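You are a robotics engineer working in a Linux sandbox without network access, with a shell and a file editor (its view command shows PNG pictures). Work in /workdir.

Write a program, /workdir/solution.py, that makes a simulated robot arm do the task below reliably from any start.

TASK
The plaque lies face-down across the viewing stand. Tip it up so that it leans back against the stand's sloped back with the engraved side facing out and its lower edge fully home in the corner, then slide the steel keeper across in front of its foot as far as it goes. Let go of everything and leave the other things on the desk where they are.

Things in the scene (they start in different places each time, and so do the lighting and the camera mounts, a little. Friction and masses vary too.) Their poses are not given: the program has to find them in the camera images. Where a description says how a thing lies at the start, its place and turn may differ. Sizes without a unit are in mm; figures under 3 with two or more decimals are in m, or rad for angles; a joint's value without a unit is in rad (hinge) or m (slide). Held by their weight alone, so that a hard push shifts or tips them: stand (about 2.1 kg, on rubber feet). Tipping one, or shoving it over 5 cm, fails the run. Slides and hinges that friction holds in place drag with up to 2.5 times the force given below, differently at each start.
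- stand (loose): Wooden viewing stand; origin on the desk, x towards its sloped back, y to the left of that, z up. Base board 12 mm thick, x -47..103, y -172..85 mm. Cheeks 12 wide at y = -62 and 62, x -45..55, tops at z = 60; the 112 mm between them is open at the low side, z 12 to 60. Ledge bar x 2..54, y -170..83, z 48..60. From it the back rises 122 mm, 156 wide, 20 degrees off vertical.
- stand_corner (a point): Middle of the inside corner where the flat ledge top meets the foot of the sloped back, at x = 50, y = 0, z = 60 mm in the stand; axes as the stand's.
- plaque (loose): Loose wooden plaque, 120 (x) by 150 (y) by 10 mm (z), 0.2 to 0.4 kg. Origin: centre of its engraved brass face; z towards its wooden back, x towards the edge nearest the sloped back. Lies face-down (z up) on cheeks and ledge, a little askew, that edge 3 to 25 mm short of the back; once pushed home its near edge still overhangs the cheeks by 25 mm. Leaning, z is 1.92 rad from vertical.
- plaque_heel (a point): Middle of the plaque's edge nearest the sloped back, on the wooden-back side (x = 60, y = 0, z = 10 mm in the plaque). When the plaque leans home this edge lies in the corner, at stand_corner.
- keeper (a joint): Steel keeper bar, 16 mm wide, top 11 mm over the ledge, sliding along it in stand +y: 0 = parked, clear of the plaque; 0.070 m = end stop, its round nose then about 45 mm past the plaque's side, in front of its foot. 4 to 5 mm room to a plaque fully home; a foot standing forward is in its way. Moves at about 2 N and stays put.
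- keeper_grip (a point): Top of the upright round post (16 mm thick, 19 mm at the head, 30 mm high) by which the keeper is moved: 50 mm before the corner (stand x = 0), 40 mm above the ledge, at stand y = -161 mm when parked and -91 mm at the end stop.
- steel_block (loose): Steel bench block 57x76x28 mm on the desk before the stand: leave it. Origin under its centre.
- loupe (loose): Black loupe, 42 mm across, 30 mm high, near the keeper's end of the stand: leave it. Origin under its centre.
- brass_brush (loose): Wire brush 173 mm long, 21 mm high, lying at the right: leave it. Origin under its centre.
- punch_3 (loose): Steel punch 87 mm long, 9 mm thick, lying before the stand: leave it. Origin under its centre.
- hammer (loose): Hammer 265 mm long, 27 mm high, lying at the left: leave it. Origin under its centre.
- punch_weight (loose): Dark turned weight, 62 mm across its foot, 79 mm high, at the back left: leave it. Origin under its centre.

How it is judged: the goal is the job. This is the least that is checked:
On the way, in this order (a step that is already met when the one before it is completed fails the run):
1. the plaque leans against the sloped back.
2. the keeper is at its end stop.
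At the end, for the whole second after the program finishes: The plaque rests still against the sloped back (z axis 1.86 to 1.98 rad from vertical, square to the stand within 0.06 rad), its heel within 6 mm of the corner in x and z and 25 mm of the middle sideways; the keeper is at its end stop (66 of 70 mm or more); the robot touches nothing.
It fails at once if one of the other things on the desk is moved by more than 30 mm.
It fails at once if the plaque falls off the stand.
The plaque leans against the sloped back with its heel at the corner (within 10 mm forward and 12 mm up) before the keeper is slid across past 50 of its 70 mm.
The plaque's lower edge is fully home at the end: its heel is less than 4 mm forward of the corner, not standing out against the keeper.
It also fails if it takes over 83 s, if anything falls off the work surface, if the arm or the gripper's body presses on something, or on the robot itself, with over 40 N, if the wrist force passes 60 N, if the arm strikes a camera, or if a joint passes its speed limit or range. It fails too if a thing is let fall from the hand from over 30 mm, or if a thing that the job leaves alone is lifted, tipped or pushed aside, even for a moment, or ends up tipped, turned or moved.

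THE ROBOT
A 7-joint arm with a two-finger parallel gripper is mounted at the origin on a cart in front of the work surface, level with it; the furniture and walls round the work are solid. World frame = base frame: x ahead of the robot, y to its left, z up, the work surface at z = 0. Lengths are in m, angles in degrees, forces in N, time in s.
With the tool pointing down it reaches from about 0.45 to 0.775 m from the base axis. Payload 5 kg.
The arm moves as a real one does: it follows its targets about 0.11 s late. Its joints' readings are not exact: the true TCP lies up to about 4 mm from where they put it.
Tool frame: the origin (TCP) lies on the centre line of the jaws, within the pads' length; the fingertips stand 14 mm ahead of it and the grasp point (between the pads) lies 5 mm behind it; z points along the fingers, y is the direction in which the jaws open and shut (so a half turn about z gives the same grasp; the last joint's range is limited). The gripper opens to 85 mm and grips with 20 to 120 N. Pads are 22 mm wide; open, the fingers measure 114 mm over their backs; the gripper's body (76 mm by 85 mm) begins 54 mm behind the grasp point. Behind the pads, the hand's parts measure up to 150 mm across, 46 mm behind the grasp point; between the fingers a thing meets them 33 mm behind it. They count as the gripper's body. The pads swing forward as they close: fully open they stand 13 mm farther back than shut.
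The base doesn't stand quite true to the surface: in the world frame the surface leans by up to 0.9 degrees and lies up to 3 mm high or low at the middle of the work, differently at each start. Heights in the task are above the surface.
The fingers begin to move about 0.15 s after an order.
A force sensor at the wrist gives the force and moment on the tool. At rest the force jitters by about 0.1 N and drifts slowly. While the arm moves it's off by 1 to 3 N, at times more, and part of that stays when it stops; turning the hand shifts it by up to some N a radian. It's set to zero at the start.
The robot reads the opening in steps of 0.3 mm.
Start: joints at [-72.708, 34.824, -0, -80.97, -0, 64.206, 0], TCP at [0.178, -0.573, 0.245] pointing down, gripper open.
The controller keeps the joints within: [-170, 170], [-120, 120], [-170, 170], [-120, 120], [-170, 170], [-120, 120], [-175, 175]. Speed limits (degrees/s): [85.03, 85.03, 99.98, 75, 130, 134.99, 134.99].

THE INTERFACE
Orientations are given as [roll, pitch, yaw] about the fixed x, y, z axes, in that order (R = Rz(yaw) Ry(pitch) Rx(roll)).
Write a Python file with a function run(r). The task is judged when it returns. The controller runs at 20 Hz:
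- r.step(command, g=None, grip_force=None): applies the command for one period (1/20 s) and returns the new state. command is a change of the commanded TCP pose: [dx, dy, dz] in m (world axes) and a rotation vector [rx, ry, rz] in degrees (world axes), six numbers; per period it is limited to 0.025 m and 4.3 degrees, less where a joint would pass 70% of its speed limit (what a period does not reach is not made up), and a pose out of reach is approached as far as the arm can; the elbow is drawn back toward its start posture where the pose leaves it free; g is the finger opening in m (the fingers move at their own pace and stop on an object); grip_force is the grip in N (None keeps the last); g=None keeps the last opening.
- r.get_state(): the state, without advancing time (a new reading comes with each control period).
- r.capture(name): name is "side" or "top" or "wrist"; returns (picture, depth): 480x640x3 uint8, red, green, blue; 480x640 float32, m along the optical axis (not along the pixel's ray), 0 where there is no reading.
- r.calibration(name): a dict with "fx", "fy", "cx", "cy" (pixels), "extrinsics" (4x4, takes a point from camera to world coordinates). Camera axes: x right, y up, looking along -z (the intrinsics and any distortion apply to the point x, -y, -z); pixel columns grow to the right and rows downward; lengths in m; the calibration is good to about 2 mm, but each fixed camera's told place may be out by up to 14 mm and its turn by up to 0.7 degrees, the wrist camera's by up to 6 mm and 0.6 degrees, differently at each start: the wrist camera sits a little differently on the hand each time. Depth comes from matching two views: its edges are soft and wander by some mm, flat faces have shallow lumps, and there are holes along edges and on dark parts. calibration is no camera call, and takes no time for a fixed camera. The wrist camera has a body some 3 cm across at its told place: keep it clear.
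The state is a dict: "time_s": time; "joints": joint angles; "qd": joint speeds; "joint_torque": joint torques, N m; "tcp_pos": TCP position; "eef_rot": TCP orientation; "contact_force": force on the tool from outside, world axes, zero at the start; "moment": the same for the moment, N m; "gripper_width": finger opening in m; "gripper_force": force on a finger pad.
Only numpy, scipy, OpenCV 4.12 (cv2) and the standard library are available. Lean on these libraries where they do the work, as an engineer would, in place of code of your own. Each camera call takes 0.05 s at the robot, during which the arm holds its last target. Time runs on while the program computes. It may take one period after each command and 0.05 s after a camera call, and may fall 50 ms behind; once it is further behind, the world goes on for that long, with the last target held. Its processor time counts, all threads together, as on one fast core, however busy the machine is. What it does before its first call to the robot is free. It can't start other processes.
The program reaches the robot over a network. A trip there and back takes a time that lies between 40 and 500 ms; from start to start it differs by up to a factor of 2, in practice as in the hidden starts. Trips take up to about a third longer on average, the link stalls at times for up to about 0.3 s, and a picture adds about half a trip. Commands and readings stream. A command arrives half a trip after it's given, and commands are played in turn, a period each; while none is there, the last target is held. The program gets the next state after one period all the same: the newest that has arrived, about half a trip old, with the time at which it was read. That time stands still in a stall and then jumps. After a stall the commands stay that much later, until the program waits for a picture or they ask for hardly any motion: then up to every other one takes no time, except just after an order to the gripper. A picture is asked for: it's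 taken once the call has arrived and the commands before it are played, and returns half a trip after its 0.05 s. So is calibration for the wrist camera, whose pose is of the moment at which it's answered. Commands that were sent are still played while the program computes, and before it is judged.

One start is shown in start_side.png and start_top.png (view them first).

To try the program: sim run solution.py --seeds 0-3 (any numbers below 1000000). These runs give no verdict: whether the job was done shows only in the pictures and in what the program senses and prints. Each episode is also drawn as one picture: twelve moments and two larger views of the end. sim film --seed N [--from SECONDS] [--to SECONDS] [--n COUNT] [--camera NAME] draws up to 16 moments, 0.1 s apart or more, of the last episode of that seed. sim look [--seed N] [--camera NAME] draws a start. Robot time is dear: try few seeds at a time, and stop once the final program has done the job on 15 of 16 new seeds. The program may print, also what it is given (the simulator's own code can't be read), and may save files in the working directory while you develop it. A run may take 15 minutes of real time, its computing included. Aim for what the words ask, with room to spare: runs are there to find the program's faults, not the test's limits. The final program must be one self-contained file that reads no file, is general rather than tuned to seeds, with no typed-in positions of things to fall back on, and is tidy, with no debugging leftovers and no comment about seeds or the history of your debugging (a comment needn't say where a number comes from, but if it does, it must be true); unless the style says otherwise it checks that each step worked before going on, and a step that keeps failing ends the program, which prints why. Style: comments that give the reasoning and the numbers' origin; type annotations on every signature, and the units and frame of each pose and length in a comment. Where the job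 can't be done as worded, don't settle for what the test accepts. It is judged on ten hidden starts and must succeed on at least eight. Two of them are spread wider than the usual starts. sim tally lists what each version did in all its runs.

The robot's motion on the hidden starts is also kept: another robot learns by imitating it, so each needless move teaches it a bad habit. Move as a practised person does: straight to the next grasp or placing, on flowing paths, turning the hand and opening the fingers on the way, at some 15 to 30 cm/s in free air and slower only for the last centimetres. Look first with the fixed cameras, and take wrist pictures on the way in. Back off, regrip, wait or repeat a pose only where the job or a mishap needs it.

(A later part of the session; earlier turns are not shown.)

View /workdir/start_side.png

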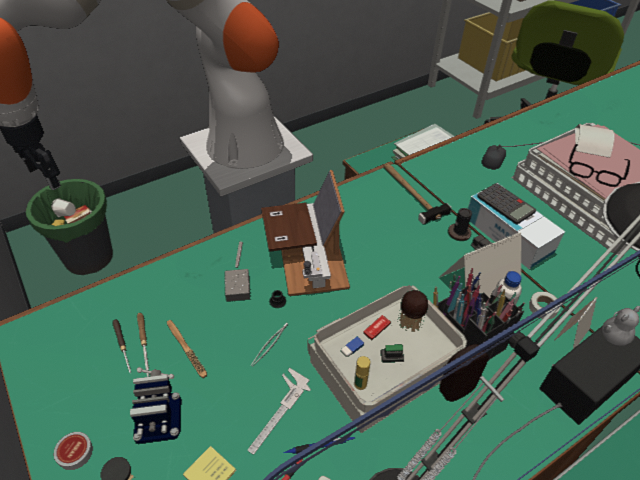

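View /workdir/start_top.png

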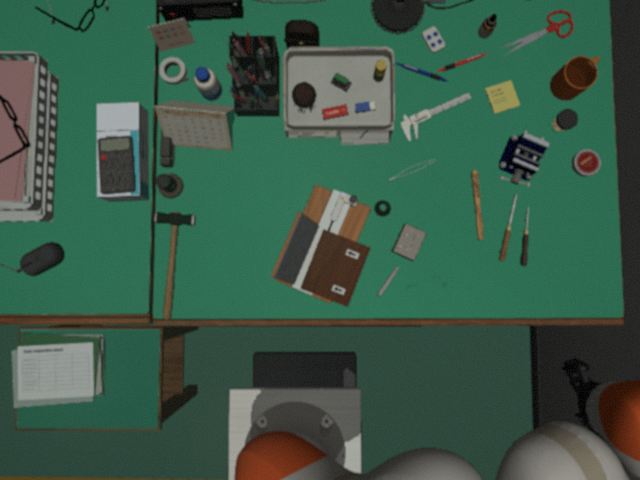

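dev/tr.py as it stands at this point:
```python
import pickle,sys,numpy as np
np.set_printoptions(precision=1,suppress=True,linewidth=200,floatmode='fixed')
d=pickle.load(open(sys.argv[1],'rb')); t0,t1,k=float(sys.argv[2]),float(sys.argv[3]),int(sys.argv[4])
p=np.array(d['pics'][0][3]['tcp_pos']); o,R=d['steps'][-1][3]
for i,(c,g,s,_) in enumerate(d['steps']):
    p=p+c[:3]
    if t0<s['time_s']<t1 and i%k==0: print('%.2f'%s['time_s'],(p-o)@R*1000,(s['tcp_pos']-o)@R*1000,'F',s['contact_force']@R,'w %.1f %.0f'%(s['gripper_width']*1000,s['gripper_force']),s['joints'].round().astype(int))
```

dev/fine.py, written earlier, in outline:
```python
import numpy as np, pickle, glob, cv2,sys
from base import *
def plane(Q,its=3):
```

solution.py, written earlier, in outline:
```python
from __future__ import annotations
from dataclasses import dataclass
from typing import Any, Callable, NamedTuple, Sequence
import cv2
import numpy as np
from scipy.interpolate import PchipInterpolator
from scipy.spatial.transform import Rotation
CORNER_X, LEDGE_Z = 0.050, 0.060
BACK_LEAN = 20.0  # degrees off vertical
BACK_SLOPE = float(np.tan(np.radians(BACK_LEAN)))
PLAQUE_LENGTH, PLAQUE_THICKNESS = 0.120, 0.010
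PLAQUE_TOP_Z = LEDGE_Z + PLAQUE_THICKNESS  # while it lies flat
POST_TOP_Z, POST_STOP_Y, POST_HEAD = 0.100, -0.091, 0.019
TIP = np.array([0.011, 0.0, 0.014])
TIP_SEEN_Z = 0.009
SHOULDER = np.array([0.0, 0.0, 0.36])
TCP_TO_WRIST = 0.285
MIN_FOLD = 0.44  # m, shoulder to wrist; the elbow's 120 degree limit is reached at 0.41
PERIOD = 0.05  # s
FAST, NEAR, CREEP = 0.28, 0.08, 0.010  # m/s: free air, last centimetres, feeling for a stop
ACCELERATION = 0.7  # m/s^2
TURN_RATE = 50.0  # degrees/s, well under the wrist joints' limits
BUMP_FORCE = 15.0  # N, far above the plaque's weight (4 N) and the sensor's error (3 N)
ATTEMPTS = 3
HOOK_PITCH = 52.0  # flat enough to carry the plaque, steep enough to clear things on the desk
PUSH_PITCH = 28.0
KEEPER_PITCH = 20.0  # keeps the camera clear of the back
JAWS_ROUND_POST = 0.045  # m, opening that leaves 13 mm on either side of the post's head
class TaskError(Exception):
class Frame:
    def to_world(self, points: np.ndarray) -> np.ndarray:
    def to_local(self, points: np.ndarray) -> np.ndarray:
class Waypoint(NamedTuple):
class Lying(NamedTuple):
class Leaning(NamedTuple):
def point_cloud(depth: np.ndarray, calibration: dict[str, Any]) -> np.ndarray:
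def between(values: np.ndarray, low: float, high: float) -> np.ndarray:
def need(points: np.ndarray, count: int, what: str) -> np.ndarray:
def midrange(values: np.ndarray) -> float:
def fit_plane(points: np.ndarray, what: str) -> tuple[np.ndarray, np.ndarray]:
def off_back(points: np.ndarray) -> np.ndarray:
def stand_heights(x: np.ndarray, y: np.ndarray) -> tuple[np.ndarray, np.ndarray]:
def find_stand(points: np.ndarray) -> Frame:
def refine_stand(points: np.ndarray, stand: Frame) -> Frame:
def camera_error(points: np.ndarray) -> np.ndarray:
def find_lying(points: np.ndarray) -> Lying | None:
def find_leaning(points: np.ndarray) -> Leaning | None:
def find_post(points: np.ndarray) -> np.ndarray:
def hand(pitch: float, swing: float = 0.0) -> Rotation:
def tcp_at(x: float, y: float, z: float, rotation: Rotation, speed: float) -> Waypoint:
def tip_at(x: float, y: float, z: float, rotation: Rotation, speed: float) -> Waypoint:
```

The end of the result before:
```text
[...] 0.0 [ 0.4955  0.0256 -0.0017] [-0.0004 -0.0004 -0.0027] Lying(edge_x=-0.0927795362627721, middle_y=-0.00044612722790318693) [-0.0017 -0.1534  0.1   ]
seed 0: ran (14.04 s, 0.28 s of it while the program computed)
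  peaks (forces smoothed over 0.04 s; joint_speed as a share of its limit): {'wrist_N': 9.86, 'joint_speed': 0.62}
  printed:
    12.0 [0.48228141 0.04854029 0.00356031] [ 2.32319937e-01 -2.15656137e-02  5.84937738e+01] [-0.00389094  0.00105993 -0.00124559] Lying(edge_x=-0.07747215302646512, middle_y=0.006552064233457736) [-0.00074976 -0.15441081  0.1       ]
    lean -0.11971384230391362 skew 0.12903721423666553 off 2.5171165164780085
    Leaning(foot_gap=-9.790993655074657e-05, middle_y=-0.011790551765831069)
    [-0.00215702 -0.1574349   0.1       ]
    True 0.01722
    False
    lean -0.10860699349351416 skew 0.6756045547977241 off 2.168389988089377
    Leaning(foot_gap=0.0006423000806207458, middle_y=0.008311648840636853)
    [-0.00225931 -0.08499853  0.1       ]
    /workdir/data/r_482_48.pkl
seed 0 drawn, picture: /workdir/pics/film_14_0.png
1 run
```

```bash
cd /workdir; python3 dev/tr.py data/r_482_48.pkl 3.5 9.6 3;  python3 dev/tr.py data/r_482_48.pkl 9.0 13 1; sim film --seed 0 --from 4.5 --to 12.5 --n 16 --camera wrist
```

View /workdir/pics/film_14_0.png

```text
3.85 [-138.0  -20.7  139.0] [-138.6  -24.7  146.1] F [-3.7 -0.0 -0.3] w 0.0 0 [ -72   49   44 -111   21   47 -113]
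4.00 [-133.4   -9.6  116.9] [-137.6  -19.7  136.9] F [-4.1  0.7 -0.0] w 0.0 0 [ -72   50   43 -112   21   47 -114]
4.15 [-121.0    1.4   85.3] [-132.3   -8.9  114.0] F [-5.4 -0.4 -0.8] w 0.0 0 [ -72   54   42 -112   21   45 -118]
4.30 [-110.3    3.6   64.5] [-120.3    1.0   84.1] F [-3.8  0.6 -2.4] w 0.0 0 [ -71   59   41 -112   20   42 -120]
4.45 [-99.7   3.6  47.6] [-109.7    3.4   63.3] F [-3.4  0.4 -2.2] w 0.0 0 [ -69   62   40 -112   20   40 -122]
4.59 [-87.7   3.6  45.0] [-99.4   3.6  48.6] F [-3.6  0.1 -4.0] w 0.0 0 [ -68   64   40 -111   20   38 -122]
4.75 [-77.3   3.6  47.0] [-86.7   3.7  45.3] F [-4.2  0.3 -1.4] w 0.0 0 [ -66   65   40 -111   21   37 -122]
4.90 [-71.0   3.6  56.1] [-77.0   3.7  47.9] F [-3.7 -0.3 -3.8] w 0.0 1 [ -65   64   41 -111   21   36 -122]
5.05 [-65.8   3.6  69.1] [-70.7   3.7  57.2] F [-6.1  1.2 -3.6] w -0.0 1 [ -65   63   41 -112   22   36 -121]
5.19 [-60.3   3.6  81.8] [-66.0   3.5  69.1] F [-10.9   0.2  -2.2] w -0.0 2 [ -64   62   42 -112   23   36 -120]
5.35 [-53.8   3.6  98.9] [-59.9   3.5  83.3] F [-7.7  0.0 -1.9] w -0.0 1 [ -64   60   43 -113   24   37 -119]
5.50 [-46.6   3.6 115.1] [-53.4   3.5 100.0] F [-7.1  0.5 -2.1] w -0.0 1 [ -64   58   43 -113   25   38 -118]
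5.64 [-32.9   3.6 130.8] [-46.2   3.5 115.1] F [-5.5  1.0 -4.4] w 0.0 1 [ -63   55   44 -114   27   38 -117]
5.80 [-14.2   3.6 143.0] [-31.9   3.4 130.9] F [-6.5 -0.6 -0.6] w -0.0 1 [ -59   50   43 -114   27   38 -112]
5.94 [  4.7   3.6 149.3] [-14.0   3.6 142.3] F [-4.8 -0.5  0.7] w -0.0 1 [ -52   45   41 -113   27   38 -105]
6.10 [ 20.2   3.6 151.5] [  5.9   3.6 149.1] F [-3.9  0.2  0.2] w -0.0 0 [ -44   40   37 -111   25   39  -96]
6.25 [ 29.2   3.6 151.5] [ 20.6   3.7 151.3] F [-4.2  0.7 -0.4] w 0.0 0 [ -38   39   34 -110   23   39  -91]
6.40 [ 38.1   3.6 151.3] [ 29.8   3.6 151.4] F [-4.4  0.5 -1.3] w 0.0 0 [ -35   38   32 -108   22   40  -87]
6.54 [ 44.5   3.6 150.9] [ 38.3   3.7 151.1] F [-4.9  0.5 -0.8] w 0.0 0 [ -31   38   31 -107   21   40  -84]
6.70 [ 41.3  -2.7 150.9] [ 44.0   3.3 151.0] F [-3.0  0.7 -0.6] w 0.0 0 [ -29   37   29 -107   21   41  -83]
6.85 [ 31.7 -21.9 150.7] [ 40.5  -4.5 150.9] F [-3.5  0.7 -0.2] w 14.6 0 [ -29   37   28 -106   21   41  -83]
7.00 [ 15.7 -53.5 150.5] [ 30.4 -24.5 150.7] F [-3.7  1.4 -0.4] w 37.0 0 [ -30   37   27 -105   21   41  -84]
7.15 [ -2.2 -89.1 150.3] [ 14.6 -56.3 150.5] F [-3.0  0.5  0.5] w 45.1 0 [ -31   38   26 -103   20   40  -86]
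7.30 [ -16.1 -116.7  150.2] [ -3.0 -91.1 150.3] F [-4.9 -0.2 -1.3] w 45.1 0 [ -33   39   25 -101   20   40  -88]
7.45 [ -23.6 -131.6  150.1] [ -16.4 -117.5  150.1] F [-4.2  0.3 -1.0] w 45.1 0 [-34  40  24 -99  20  39 -89]
7.60 [ -25.0 -134.4  150.0] [ -23.5 -131.4  150.1] F [-4.8 -0.5 -1.4] w 45.1 0 [-34  40  23 -98  20  39 -90]
7.95 [ -24.1 -135.0  149.7] [ -25.0 -134.4  150.0] F [-4.1  0.3 -1.1] w 45.1 0 [-34  40  23 -98  20  39 -90]
8.11 [ -12.4 -143.5  143.3] [ -23.3 -136.0  149.0] F [-6.6  1.3 -0.4] w 45.1 0 [-33  40  22 -97  19  39 -89]
8.26 [  -0.4 -152.1  128.5] [ -11.4 -144.8  141.4] F [-4.2 -0.7 -0.1] w 45.1 0 [-27  41  18 -94  16  40 -84]
8.41 [   0.0 -152.4  118.1] [  -0.5 -151.5  128.2] F [-2.8 -0.2 -0.7] w 45.1 0 [-22  43  15 -91  14  41 -80]
8.55 [   0.0 -152.4  106.1] [   0.2 -152.3  117.8] F [-4.5  0.0 -0.8] w 45.1 0 [-22  44  15 -91  13  40 -80]
8.70 [   0.0 -152.4   98.0] [   0.1 -152.5  105.9] F [-5.0  0.1 -1.0] w 45.1 0 [-22  45  15 -91  14  39 -80]
8.86 [   0.0 -152.4   98.0] [  -0.0 -152.3   98.5] F [-4.5  0.5 -1.6] w 45.1 0 [-22  46  15 -91  14  38 -81]
9.01 [   0.0 -152.4   98.0] [   0.0 -152.4   98.0] F [-4.5  0.6 -0.7] w 30.4 0 [-22  46  15 -91  14  38 -81]
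9.16 [   0.0 -151.6   98.0] [   0.0 -152.8   98.3] F [-6.1 -1.8  3.6] w 17.2 19 [-22  46  15 -91  14  38 -81]
9.31 [   0.0 -141.3   98.0] [  -0.0 -150.9   98.3] F [-5.8 -4.1  2.5] w 17.2 19 [-22  46  15 -92  14  38 -81]
9.46 [   0.0 -129.6   98.0] [   0.0 -140.9   98.3] F [-4.9 -3.1  2.4] w 17.2 19 [-22  45  15 -93  14  37 -81]
9.01 [   0.0 -152.4   98.0] [   0.0 -152.4   98.0] F [-4.5  0.6 -0.7] w 30.4 0 [-22  46  15 -91  14  38 -81]
9.05 [   0.0 -152.4   98.0] [  -0.0 -152.7   98.1] F [-5.7 -3.2  2.1] w 24.4 1 [-22  46  15 -91  14  38 -81]
9.11 [   0.0 -152.4   98.0] [  -0.0 -152.8   98.2] F [-6.2 -1.9  4.2] w 17.2 19 [-22  46  15 -91  14  38 -81]
9.16 [   0.0 -151.6   98.0] [   0.0 -152.8   98.3] F [-6.1 -1.8  3.6] w 17.2 19 [-22  46  15 -91  14  38 -81]
9.21 [   0.0 -149.1   98.0] [  -0.1 -152.8   98.3] F [-6.3 -2.7  3.5] w 17.2 19 [-22  46  15 -91  14  38 -81]
9.26 [   0.0 -145.3   98.0] [  -0.1 -152.4   98.2] F [-5.8 -3.7  3.3] w 17.2 19 [-22  46  15 -91  14  38 -81]
9.31 [   0.0 -141.3   98.0] [  -0.0 -150.9   98.3] F [-5.8 -4.1  2.5] w 17.2 19 [-22  46  15 -92  14  38 -81]
9.36 [   0.0 -137.4   98.0] [  -0.0 -148.2   98.2] F [-4.9 -3.5  2.6] w 17.2 19 [-22  45  15 -92  14  38 -81]
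9.41 [   0.0 -133.5   98.0] [  -0.1 -144.7   98.2] F [-5.2 -3.0  3.2] w 17.2 19 [-22  45  15 -93  14  37 -81]
9.46 [   0.0 -129.6   98.0] [   0.0 -140.9   98.3] F [-4.9 -3.1  2.4] w 17.2 19 [-22  45  15 -93  14  37 -81]
9.51 [   0.0 -125.7   98.0] [   0.0 -137.0   98.2] F [-4.2 -2.6  1.6] w 17.2 19 [-22  44  15 -94  14  36 -81]
9.56 [   0.0 -121.8   98.0] [   0.1 -133.1   98.2] F [-3.6 -3.3  1.4] w 17.2 19 [-22  44  15 -95  15  36 -81]
9.60 [   0.0 -117.9   98.0] [   0.1 -129.8   98.2] F [-3.3 -3.9  2.1] w 17.2 19 [-21  44  15 -95  15  36 -81]
9.66 [   0.0 -114.0   98.0] [   0.1 -125.3   98.2] F [-3.0 -3.7  1.3] w 17.2 19 [-21  44  15 -96  15  35 -81]
9.71 [   0.0 -110.0   98.0] [   0.2 -121.4   98.2] F [-2.4 -2.9  0.2] w 17.2 19 [-21  43  15 -97  15  35 -81]
9.76 [   0.0 -106.1   98.0] [   0.2 -117.4   98.2] F [-1.6 -3.3  0.5] w 17.2 19 [-21  43  15 -97  15  35 -81]
9.81 [   0.0 -102.2   98.0] [   0.2 -113.5   98.3] F [-1.4 -3.0 -0.0] w 17.2 19 [-21  43  15 -98  15  34 -81]
9.86 [  0.0 -99.3  98.0] [   0.2 -109.5   98.2] F [-1.1 -2.8 -0.1] w 17.2 20 [-21  42  15 -99  15  34 -81]
9.91 [  0.0 -98.0  98.0] [   0.3 -105.7   98.2] F [-0.1 -2.2 -0.8] w 17.2 20 [-21  42  16 -99  15  33 -81]
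9.96 [  0.0 -97.5  98.0] [   0.3 -102.3   98.2] F [-0.1 -1.5 -1.0] w 17.2 20 [ -21   42   16 -100   16   33  -81]
10.01 [  0.0 -97.0  98.0] [  0.3 -99.9  98.2] F [ 0.4 -1.4 -1.2] w 17.2 20 [ -21   41   16 -100   16   33  -81]
10.05 [  0.0 -96.5  98.0] [  0.3 -98.7  98.2] F [ 0.8 -1.9 -1.1] w 17.2 20 [ -21   41   16 -101   16   33  -81]
10.10 [  0.0 -96.0  98.0] [  0.3 -97.9  98.3] F [ 0.8 -2.7 -0.9] w 17.2 20 [ -21   41   16 -101   16   33  -81]
10.16 [  0.0 -95.5  98.0] [  0.4 -97.2  98.3] F [ 1.3 -2.4 -0.7] w 17.2 20 [ -21   41   16 -101   16   33  -81]
10.21 [  0.0 -95.0  98.0] [  0.4 -96.7  98.2] F [ 1.2 -2.5 -0.5] w 17.2 20 [ -21   41   16 -101   16   32  -81]
10.26 [  0.0 -94.5  98.0] [  0.3 -96.2  98.2] F [ 1.1 -2.4 -0.6] w 17.2 20 [ -21   41   16 -101   16   32  -81]
10.31 [  0.0 -94.0  98.0] [  0.4 -95.7  98.2] F [ 1.0 -2.9 -0.5] w 17.2 20 [ -21   41   16 -101   16   32  -81]
10.36 [  0.0 -93.6  98.0] [  0.4 -95.3  98.3] F [ 1.1 -2.9 -0.5] w 17.2 20 [ -21   41   16 -101   16   32  -81]
10.41 [  0.0 -93.1  98.0] [  0.4 -94.7  98.2] F [ 1.3 -2.5 -0.4] w 17.2 20 [ -21   41   16 -101   16   32  -81]
10.45 [  0.0 -92.6  98.0] [  0.4 -94.3  98.3] F [ 1.6 -2.6 -0.7] w 17.2 20 [ -21   41   16 -101   16   32  -81]
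10.51 [  0.0 -92.1  98.0] [  0.4 -93.8  98.2] F [ 1.5 -2.9 -0.5] w 17.2 20 [ -21   41   16 -101   16   32  -81]
10.55 [  0.0 -91.6  98.0] [  0.4 -93.3  98.3] F [ 1.6 -2.9 -0.5] w 17.2 20 [ -21   41   16 -102   16   32  -81]
10.61 [  0.0 -91.1  98.0] [  0.4 -92.8  98.3] F [ 1.5 -2.9 -0.7] w 17.2 20 [ -21   41   16 -102   16   32  -81]
10.66 [  0.0 -90.6  98.0] [  0.4 -92.3  98.3] F [ 1.6 -5.8 -0.5] w 17.2 20 [ -21   41   16 -102   16   32  -81]
10.71 [  0.0 -90.1  98.0] [  0.4 -92.1  98.3] F [ 0.1 -7.0 -1.4] w 17.2 20 [ -21   41   16 -102   16   32  -81]
10.75 [  0.0 -89.6  98.0] [  0.3 -91.8  98.3] F [-1.1 -7.9 -1.2] w 17.2 20 [ -21   41   16 -102   16   32  -81]
10.81 [  0.0 -89.2  98.0] [  0.1 -91.4  98.3] F [-2.5 -8.7 -1.1] w 17.2 20 [ -21   41   16 -102   16   32  -81]
10.85 [  0.0 -88.7  98.0] [  0.1 -91.0  98.3] F [-3.1 -8.9 -1.2] w 17.2 20 [ -21   41   16 -102   16   32  -81]
10.91 [  0.0 -88.2  98.0] [  0.0 -90.6  98.3] F [-3.6 -9.5 -0.9] w 17.2 20 [ -21   41   16 -102   16   32  -81]
10.96 [  0.0 -87.7  98.0] [ -0.0 -90.1  98.3] F [-4.0 -9.5 -1.0] w 17.2 20 [ -21   41   16 -102   16   32  -81]
11.00 [  0.0 -87.2  98.0] [ -0.1 -89.7  98.3] F [-4.3 -9.6 -1.0] w 17.2 20 [ -21   41   16 -102   16   32  -81]
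11.06 [  0.0 -86.7  98.0] [ -0.0 -89.2  98.3] F [-4.5 -9.6 -0.8] w 17.2 20 [ -21   41   16 -102   16   32  -81]
11.10 [  0.0 -86.2  98.0] [ -0.1 -88.8  98.3] F [-5.0 -9.7 -0.9] w 17.2 20 [ -21   41   16 -102   16   32  -81]
11.16 [  0.0 -85.7  98.0] [ -0.1 -88.2  98.3] F [-4.9 -9.2 -0.8] w 17.2 20 [ -21   40   16 -103   16   32  -81]
11.21 [  0.0 -85.2  98.0] [ -0.1 -87.7  98.3] F [-4.8 -9.3 -1.0] w 17.2 20 [ -21   40   16 -103   16   32  -81]
11.25 [  0.0 -84.8  98.0] [ -0.1 -87.3  98.3] F [-4.9 -9.5 -0.8] w 17.2 20 [ -21   40   16 -103   16   31  -81]
11.31 [  0.0 -84.3  98.0] [ -0.1 -86.7  98.3] F [-5.2 -9.5 -0.8] w 17.2 20 [ -21   40   16 -103   16   31  -81]
11.35 [  0.0 -84.0  98.0] [ -0.1 -86.3  98.3] F [-5.2 -9.4 -0.8] w 17.2 20 [ -21   40   16 -103   16   31  -81]
11.41 [  0.0 -84.0  98.0] [ -0.1 -85.8  98.3] F [-5.2 -9.6 -1.0] w 17.2 20 [ -21   40   16 -103   16   31  -81]
11.46 [  0.0 -84.0  98.0] [ -0.1 -85.4  98.3] F [-5.1 -9.4 -0.8] w 17.2 20 [ -21   40   16 -103   16   31  -81]
11.51 [  0.0 -84.0  98.0] [ -0.1 -85.2  98.3] F [-5.0 -9.3 -1.0] w 17.2 20 [ -21   40   16 -103   16   31  -82]
11.55 [  0.0 -84.0  98.0] [ -0.1 -85.1  98.3] F [-4.9 -9.5 -0.8] w 17.2 20 [ -21   40   16 -103   16   31  -82]
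11.61 [  0.0 -84.0  98.0] [ -0.1 -84.4  98.1] F [-4.8  1.0 -0.8] w 24.4 0 [ -21   40   16 -103   16   31  -82]
11.66 [  0.0 -84.0  98.0] [ -0.0 -84.1  98.1] F [-4.6  0.4 -0.5] w 31.9 0 [ -21   40   16 -103   17   31  -82]
11.71 [  0.0 -84.3  98.8] [  0.0 -84.0  98.0] F [-4.5  0.4 -0.6] w 39.3 0 [ -21   40   16 -103   17   31  -82]
11.76 [  0.0 -85.1 101.2] [  0.0 -84.0  98.0] F [-4.5  0.5 -1.0] w 44.8 0 [ -21   40   16 -103   17   31  -82]
11.80 [  0.0 -86.5 105.2] [  0.0 -84.1  98.4] F [-4.4  0.6 -1.6] w 45.1 0 [ -21   40   16 -103   17   31  -82]
11.86 [  0.0 -88.3 110.6] [ -0.0 -84.5  99.9] F [-5.0  0.9 -1.8] w 45.1 0 [ -21   40   16 -103   17   32  -81]
11.91 [  0.0 -90.1 117.3] [ -0.1 -85.5 102.7] F [-4.3  0.3 -1.7] w 45.1 0 [ -21   40   16 -103   16   32  -81]
11.96 [  0.0 -91.0 123.9] [ -0.0 -86.9 107.0] F [-4.3 -0.2 -2.4] w 45.1 0 [ -21   39   16 -103   16   33  -81]
12.01 [ -0.5 -91.0 130.8] [ -0.0 -88.6 112.5] F [-4.9 -0.1 -2.1] w 45.1 0 [ -21   39   15 -102   16   33  -81]
12.05 [ -3.1 -91.0 138.9] [ -0.0 -89.8 117.7] F [-4.0 -0.1 -2.0] w 45.1 0 [ -21   38   15 -102   16   34  -81]
12.11 [ -8.0 -91.0 147.5] [ -0.4 -90.7 125.5] F [-3.7 -0.4 -1.6] w 45.1 0 [ -21   38   15 -102   16   35  -81]
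12.16 [-13.6 -91.0 154.7] [ -1.8 -90.9 132.9] F [-2.5  0.2 -2.2] w 45.1 0 [ -21   37   15 -102   16   36  -80]
12.21 [-19.0 -91.0 160.4] [ -5.0 -90.9 140.9] F [-3.8 -0.2 -0.0] w 45.1 0 [ -21   36   15 -102   16   37  -81]
12.26 [-23.7 -91.0 164.7] [ -9.6 -91.0 148.7] F [-3.0  1.0  0.2] w 45.1 0 [ -22   35   15 -102   16   38  -81]
12.30 [-27.1 -91.0 167.7] [-13.9 -91.1 154.3] F [-4.5  0.7  0.0] w 45.1 0 [ -22   34   15 -102   17   39  -81]
12.36 [-29.3 -91.0 169.5] [-19.7 -91.2 160.7] F [-4.2  0.2 -0.2] w 45.1 0 [ -23   33   15 -102   17   39  -81]
12.41 [-30.0 -91.0 170.0] [-23.9 -91.3 164.8] F [-5.3  1.1  0.1] w 45.1 0 [ -23   33   15 -102   17   40  -82]
12.46 [-30.0 -91.0 170.0] [-27.0 -91.2 167.5] F [-5.5  1.0  0.6] w 45.1 0 [ -24   32   15 -102   17   40  -82]
12.50 [-30.0 -91.0 170.0] [-28.6 -91.3 168.9] F [-5.0  0.5 -0.0] w 45.1 0 [ -24   32   15 -103   17   40  -82]
12.55 [-30.0 -91.0 170.0] [-29.6 -91.2 169.7] F [-4.7  0.4 -0.2] w 45.1 0 [ -24   32   15 -103   17   41  -82]
picture: /workdir/pics/part_0_0.png
```

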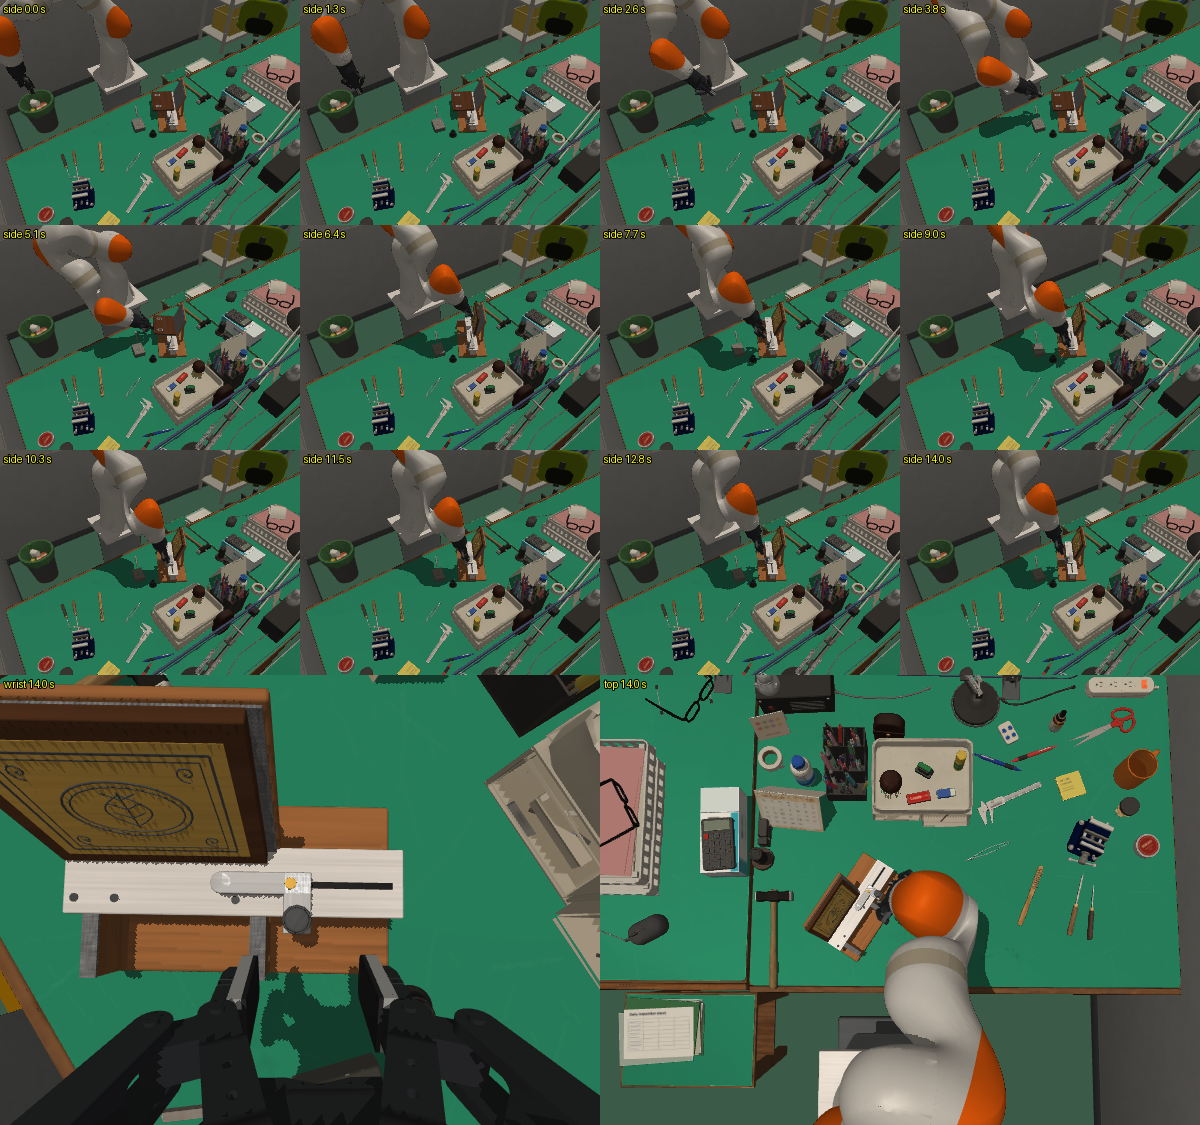

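View /workdir/pics/part_0_0.png

```bash
cd /workdir; cat > dev/pv.py <<'E'
import sys; sys.path[:0]=['dev','.']
from fine import scat
import solution as S,pickle,numpy as np,cv2
d=pickle.load(open(sys.argv[1],'rb')); o,R=d['steps'][-1][3]; rows=[]
for n,(im,dep),c,s in d['pics'][2:]:
    P=S.point_cloud(dep,c)-S.Rotation.from_euler('xyz',s['eef_rot'],degrees=True).apply(d['err']); Q=(P-o)@R*1000; x,y,z=Q.T
    m=(abs(z-60)<2)&(x>8)&(x<46)&(y>-200)&(y<-120); print(np.percentile(y[m],[.5,1,2]),np.median(z[m]))
    rows.append(np.hstack([im[...,::-1],scat(Q[(y>-65)&(y<40)],0,2,(-20,45),3.5,(480,500)),scat(Q[(z>57)&(z<105)],1,0,(-190,-40),4,(480,700))]))
cv2.imwrite('pics/f.png',np.vstack(rows))
E
python3 dev/pv.py data/r_482_48.pkl
```

View /workdir/pics/f.png

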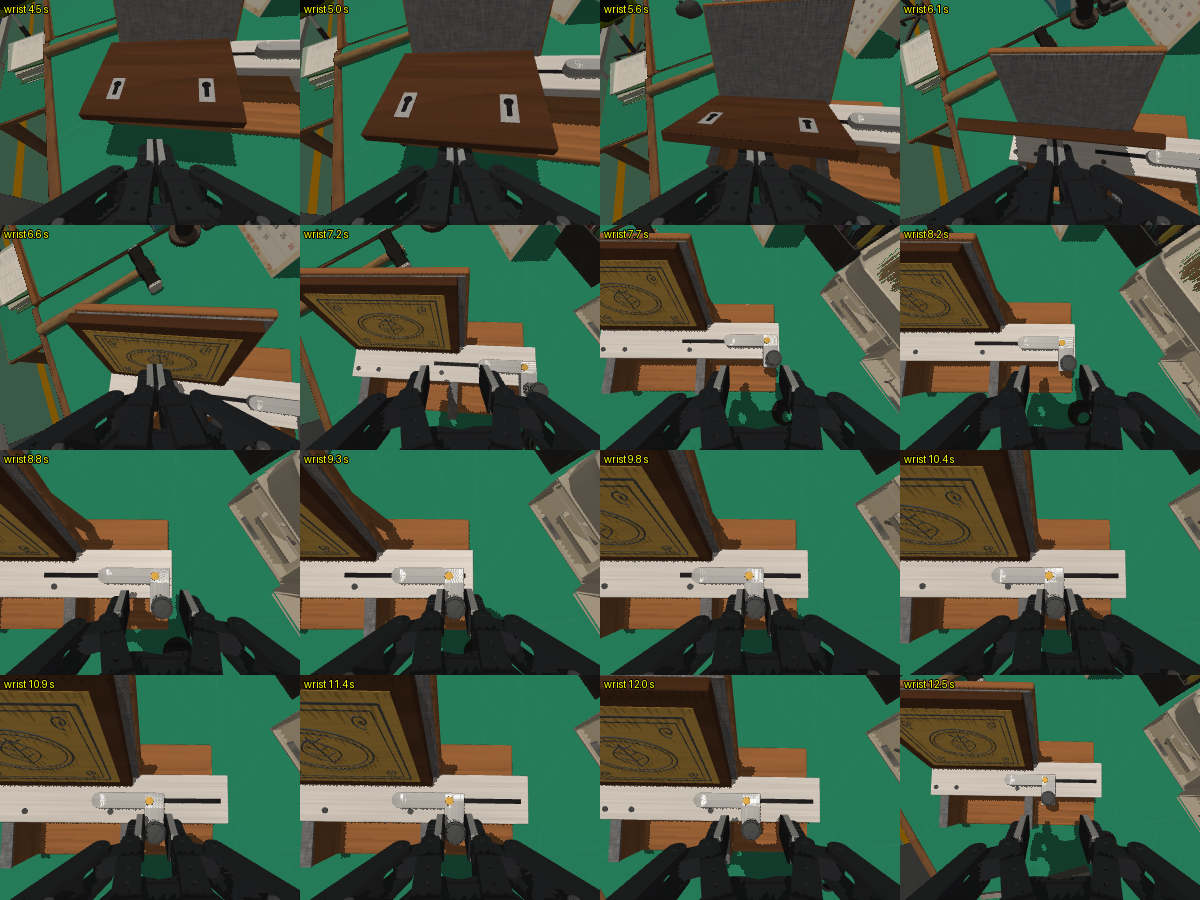

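```text
[-171.07 -170.87 -170.64] 61.442150555674345
[-164.46 -164.09 -163.44] 61.53666713099632
```

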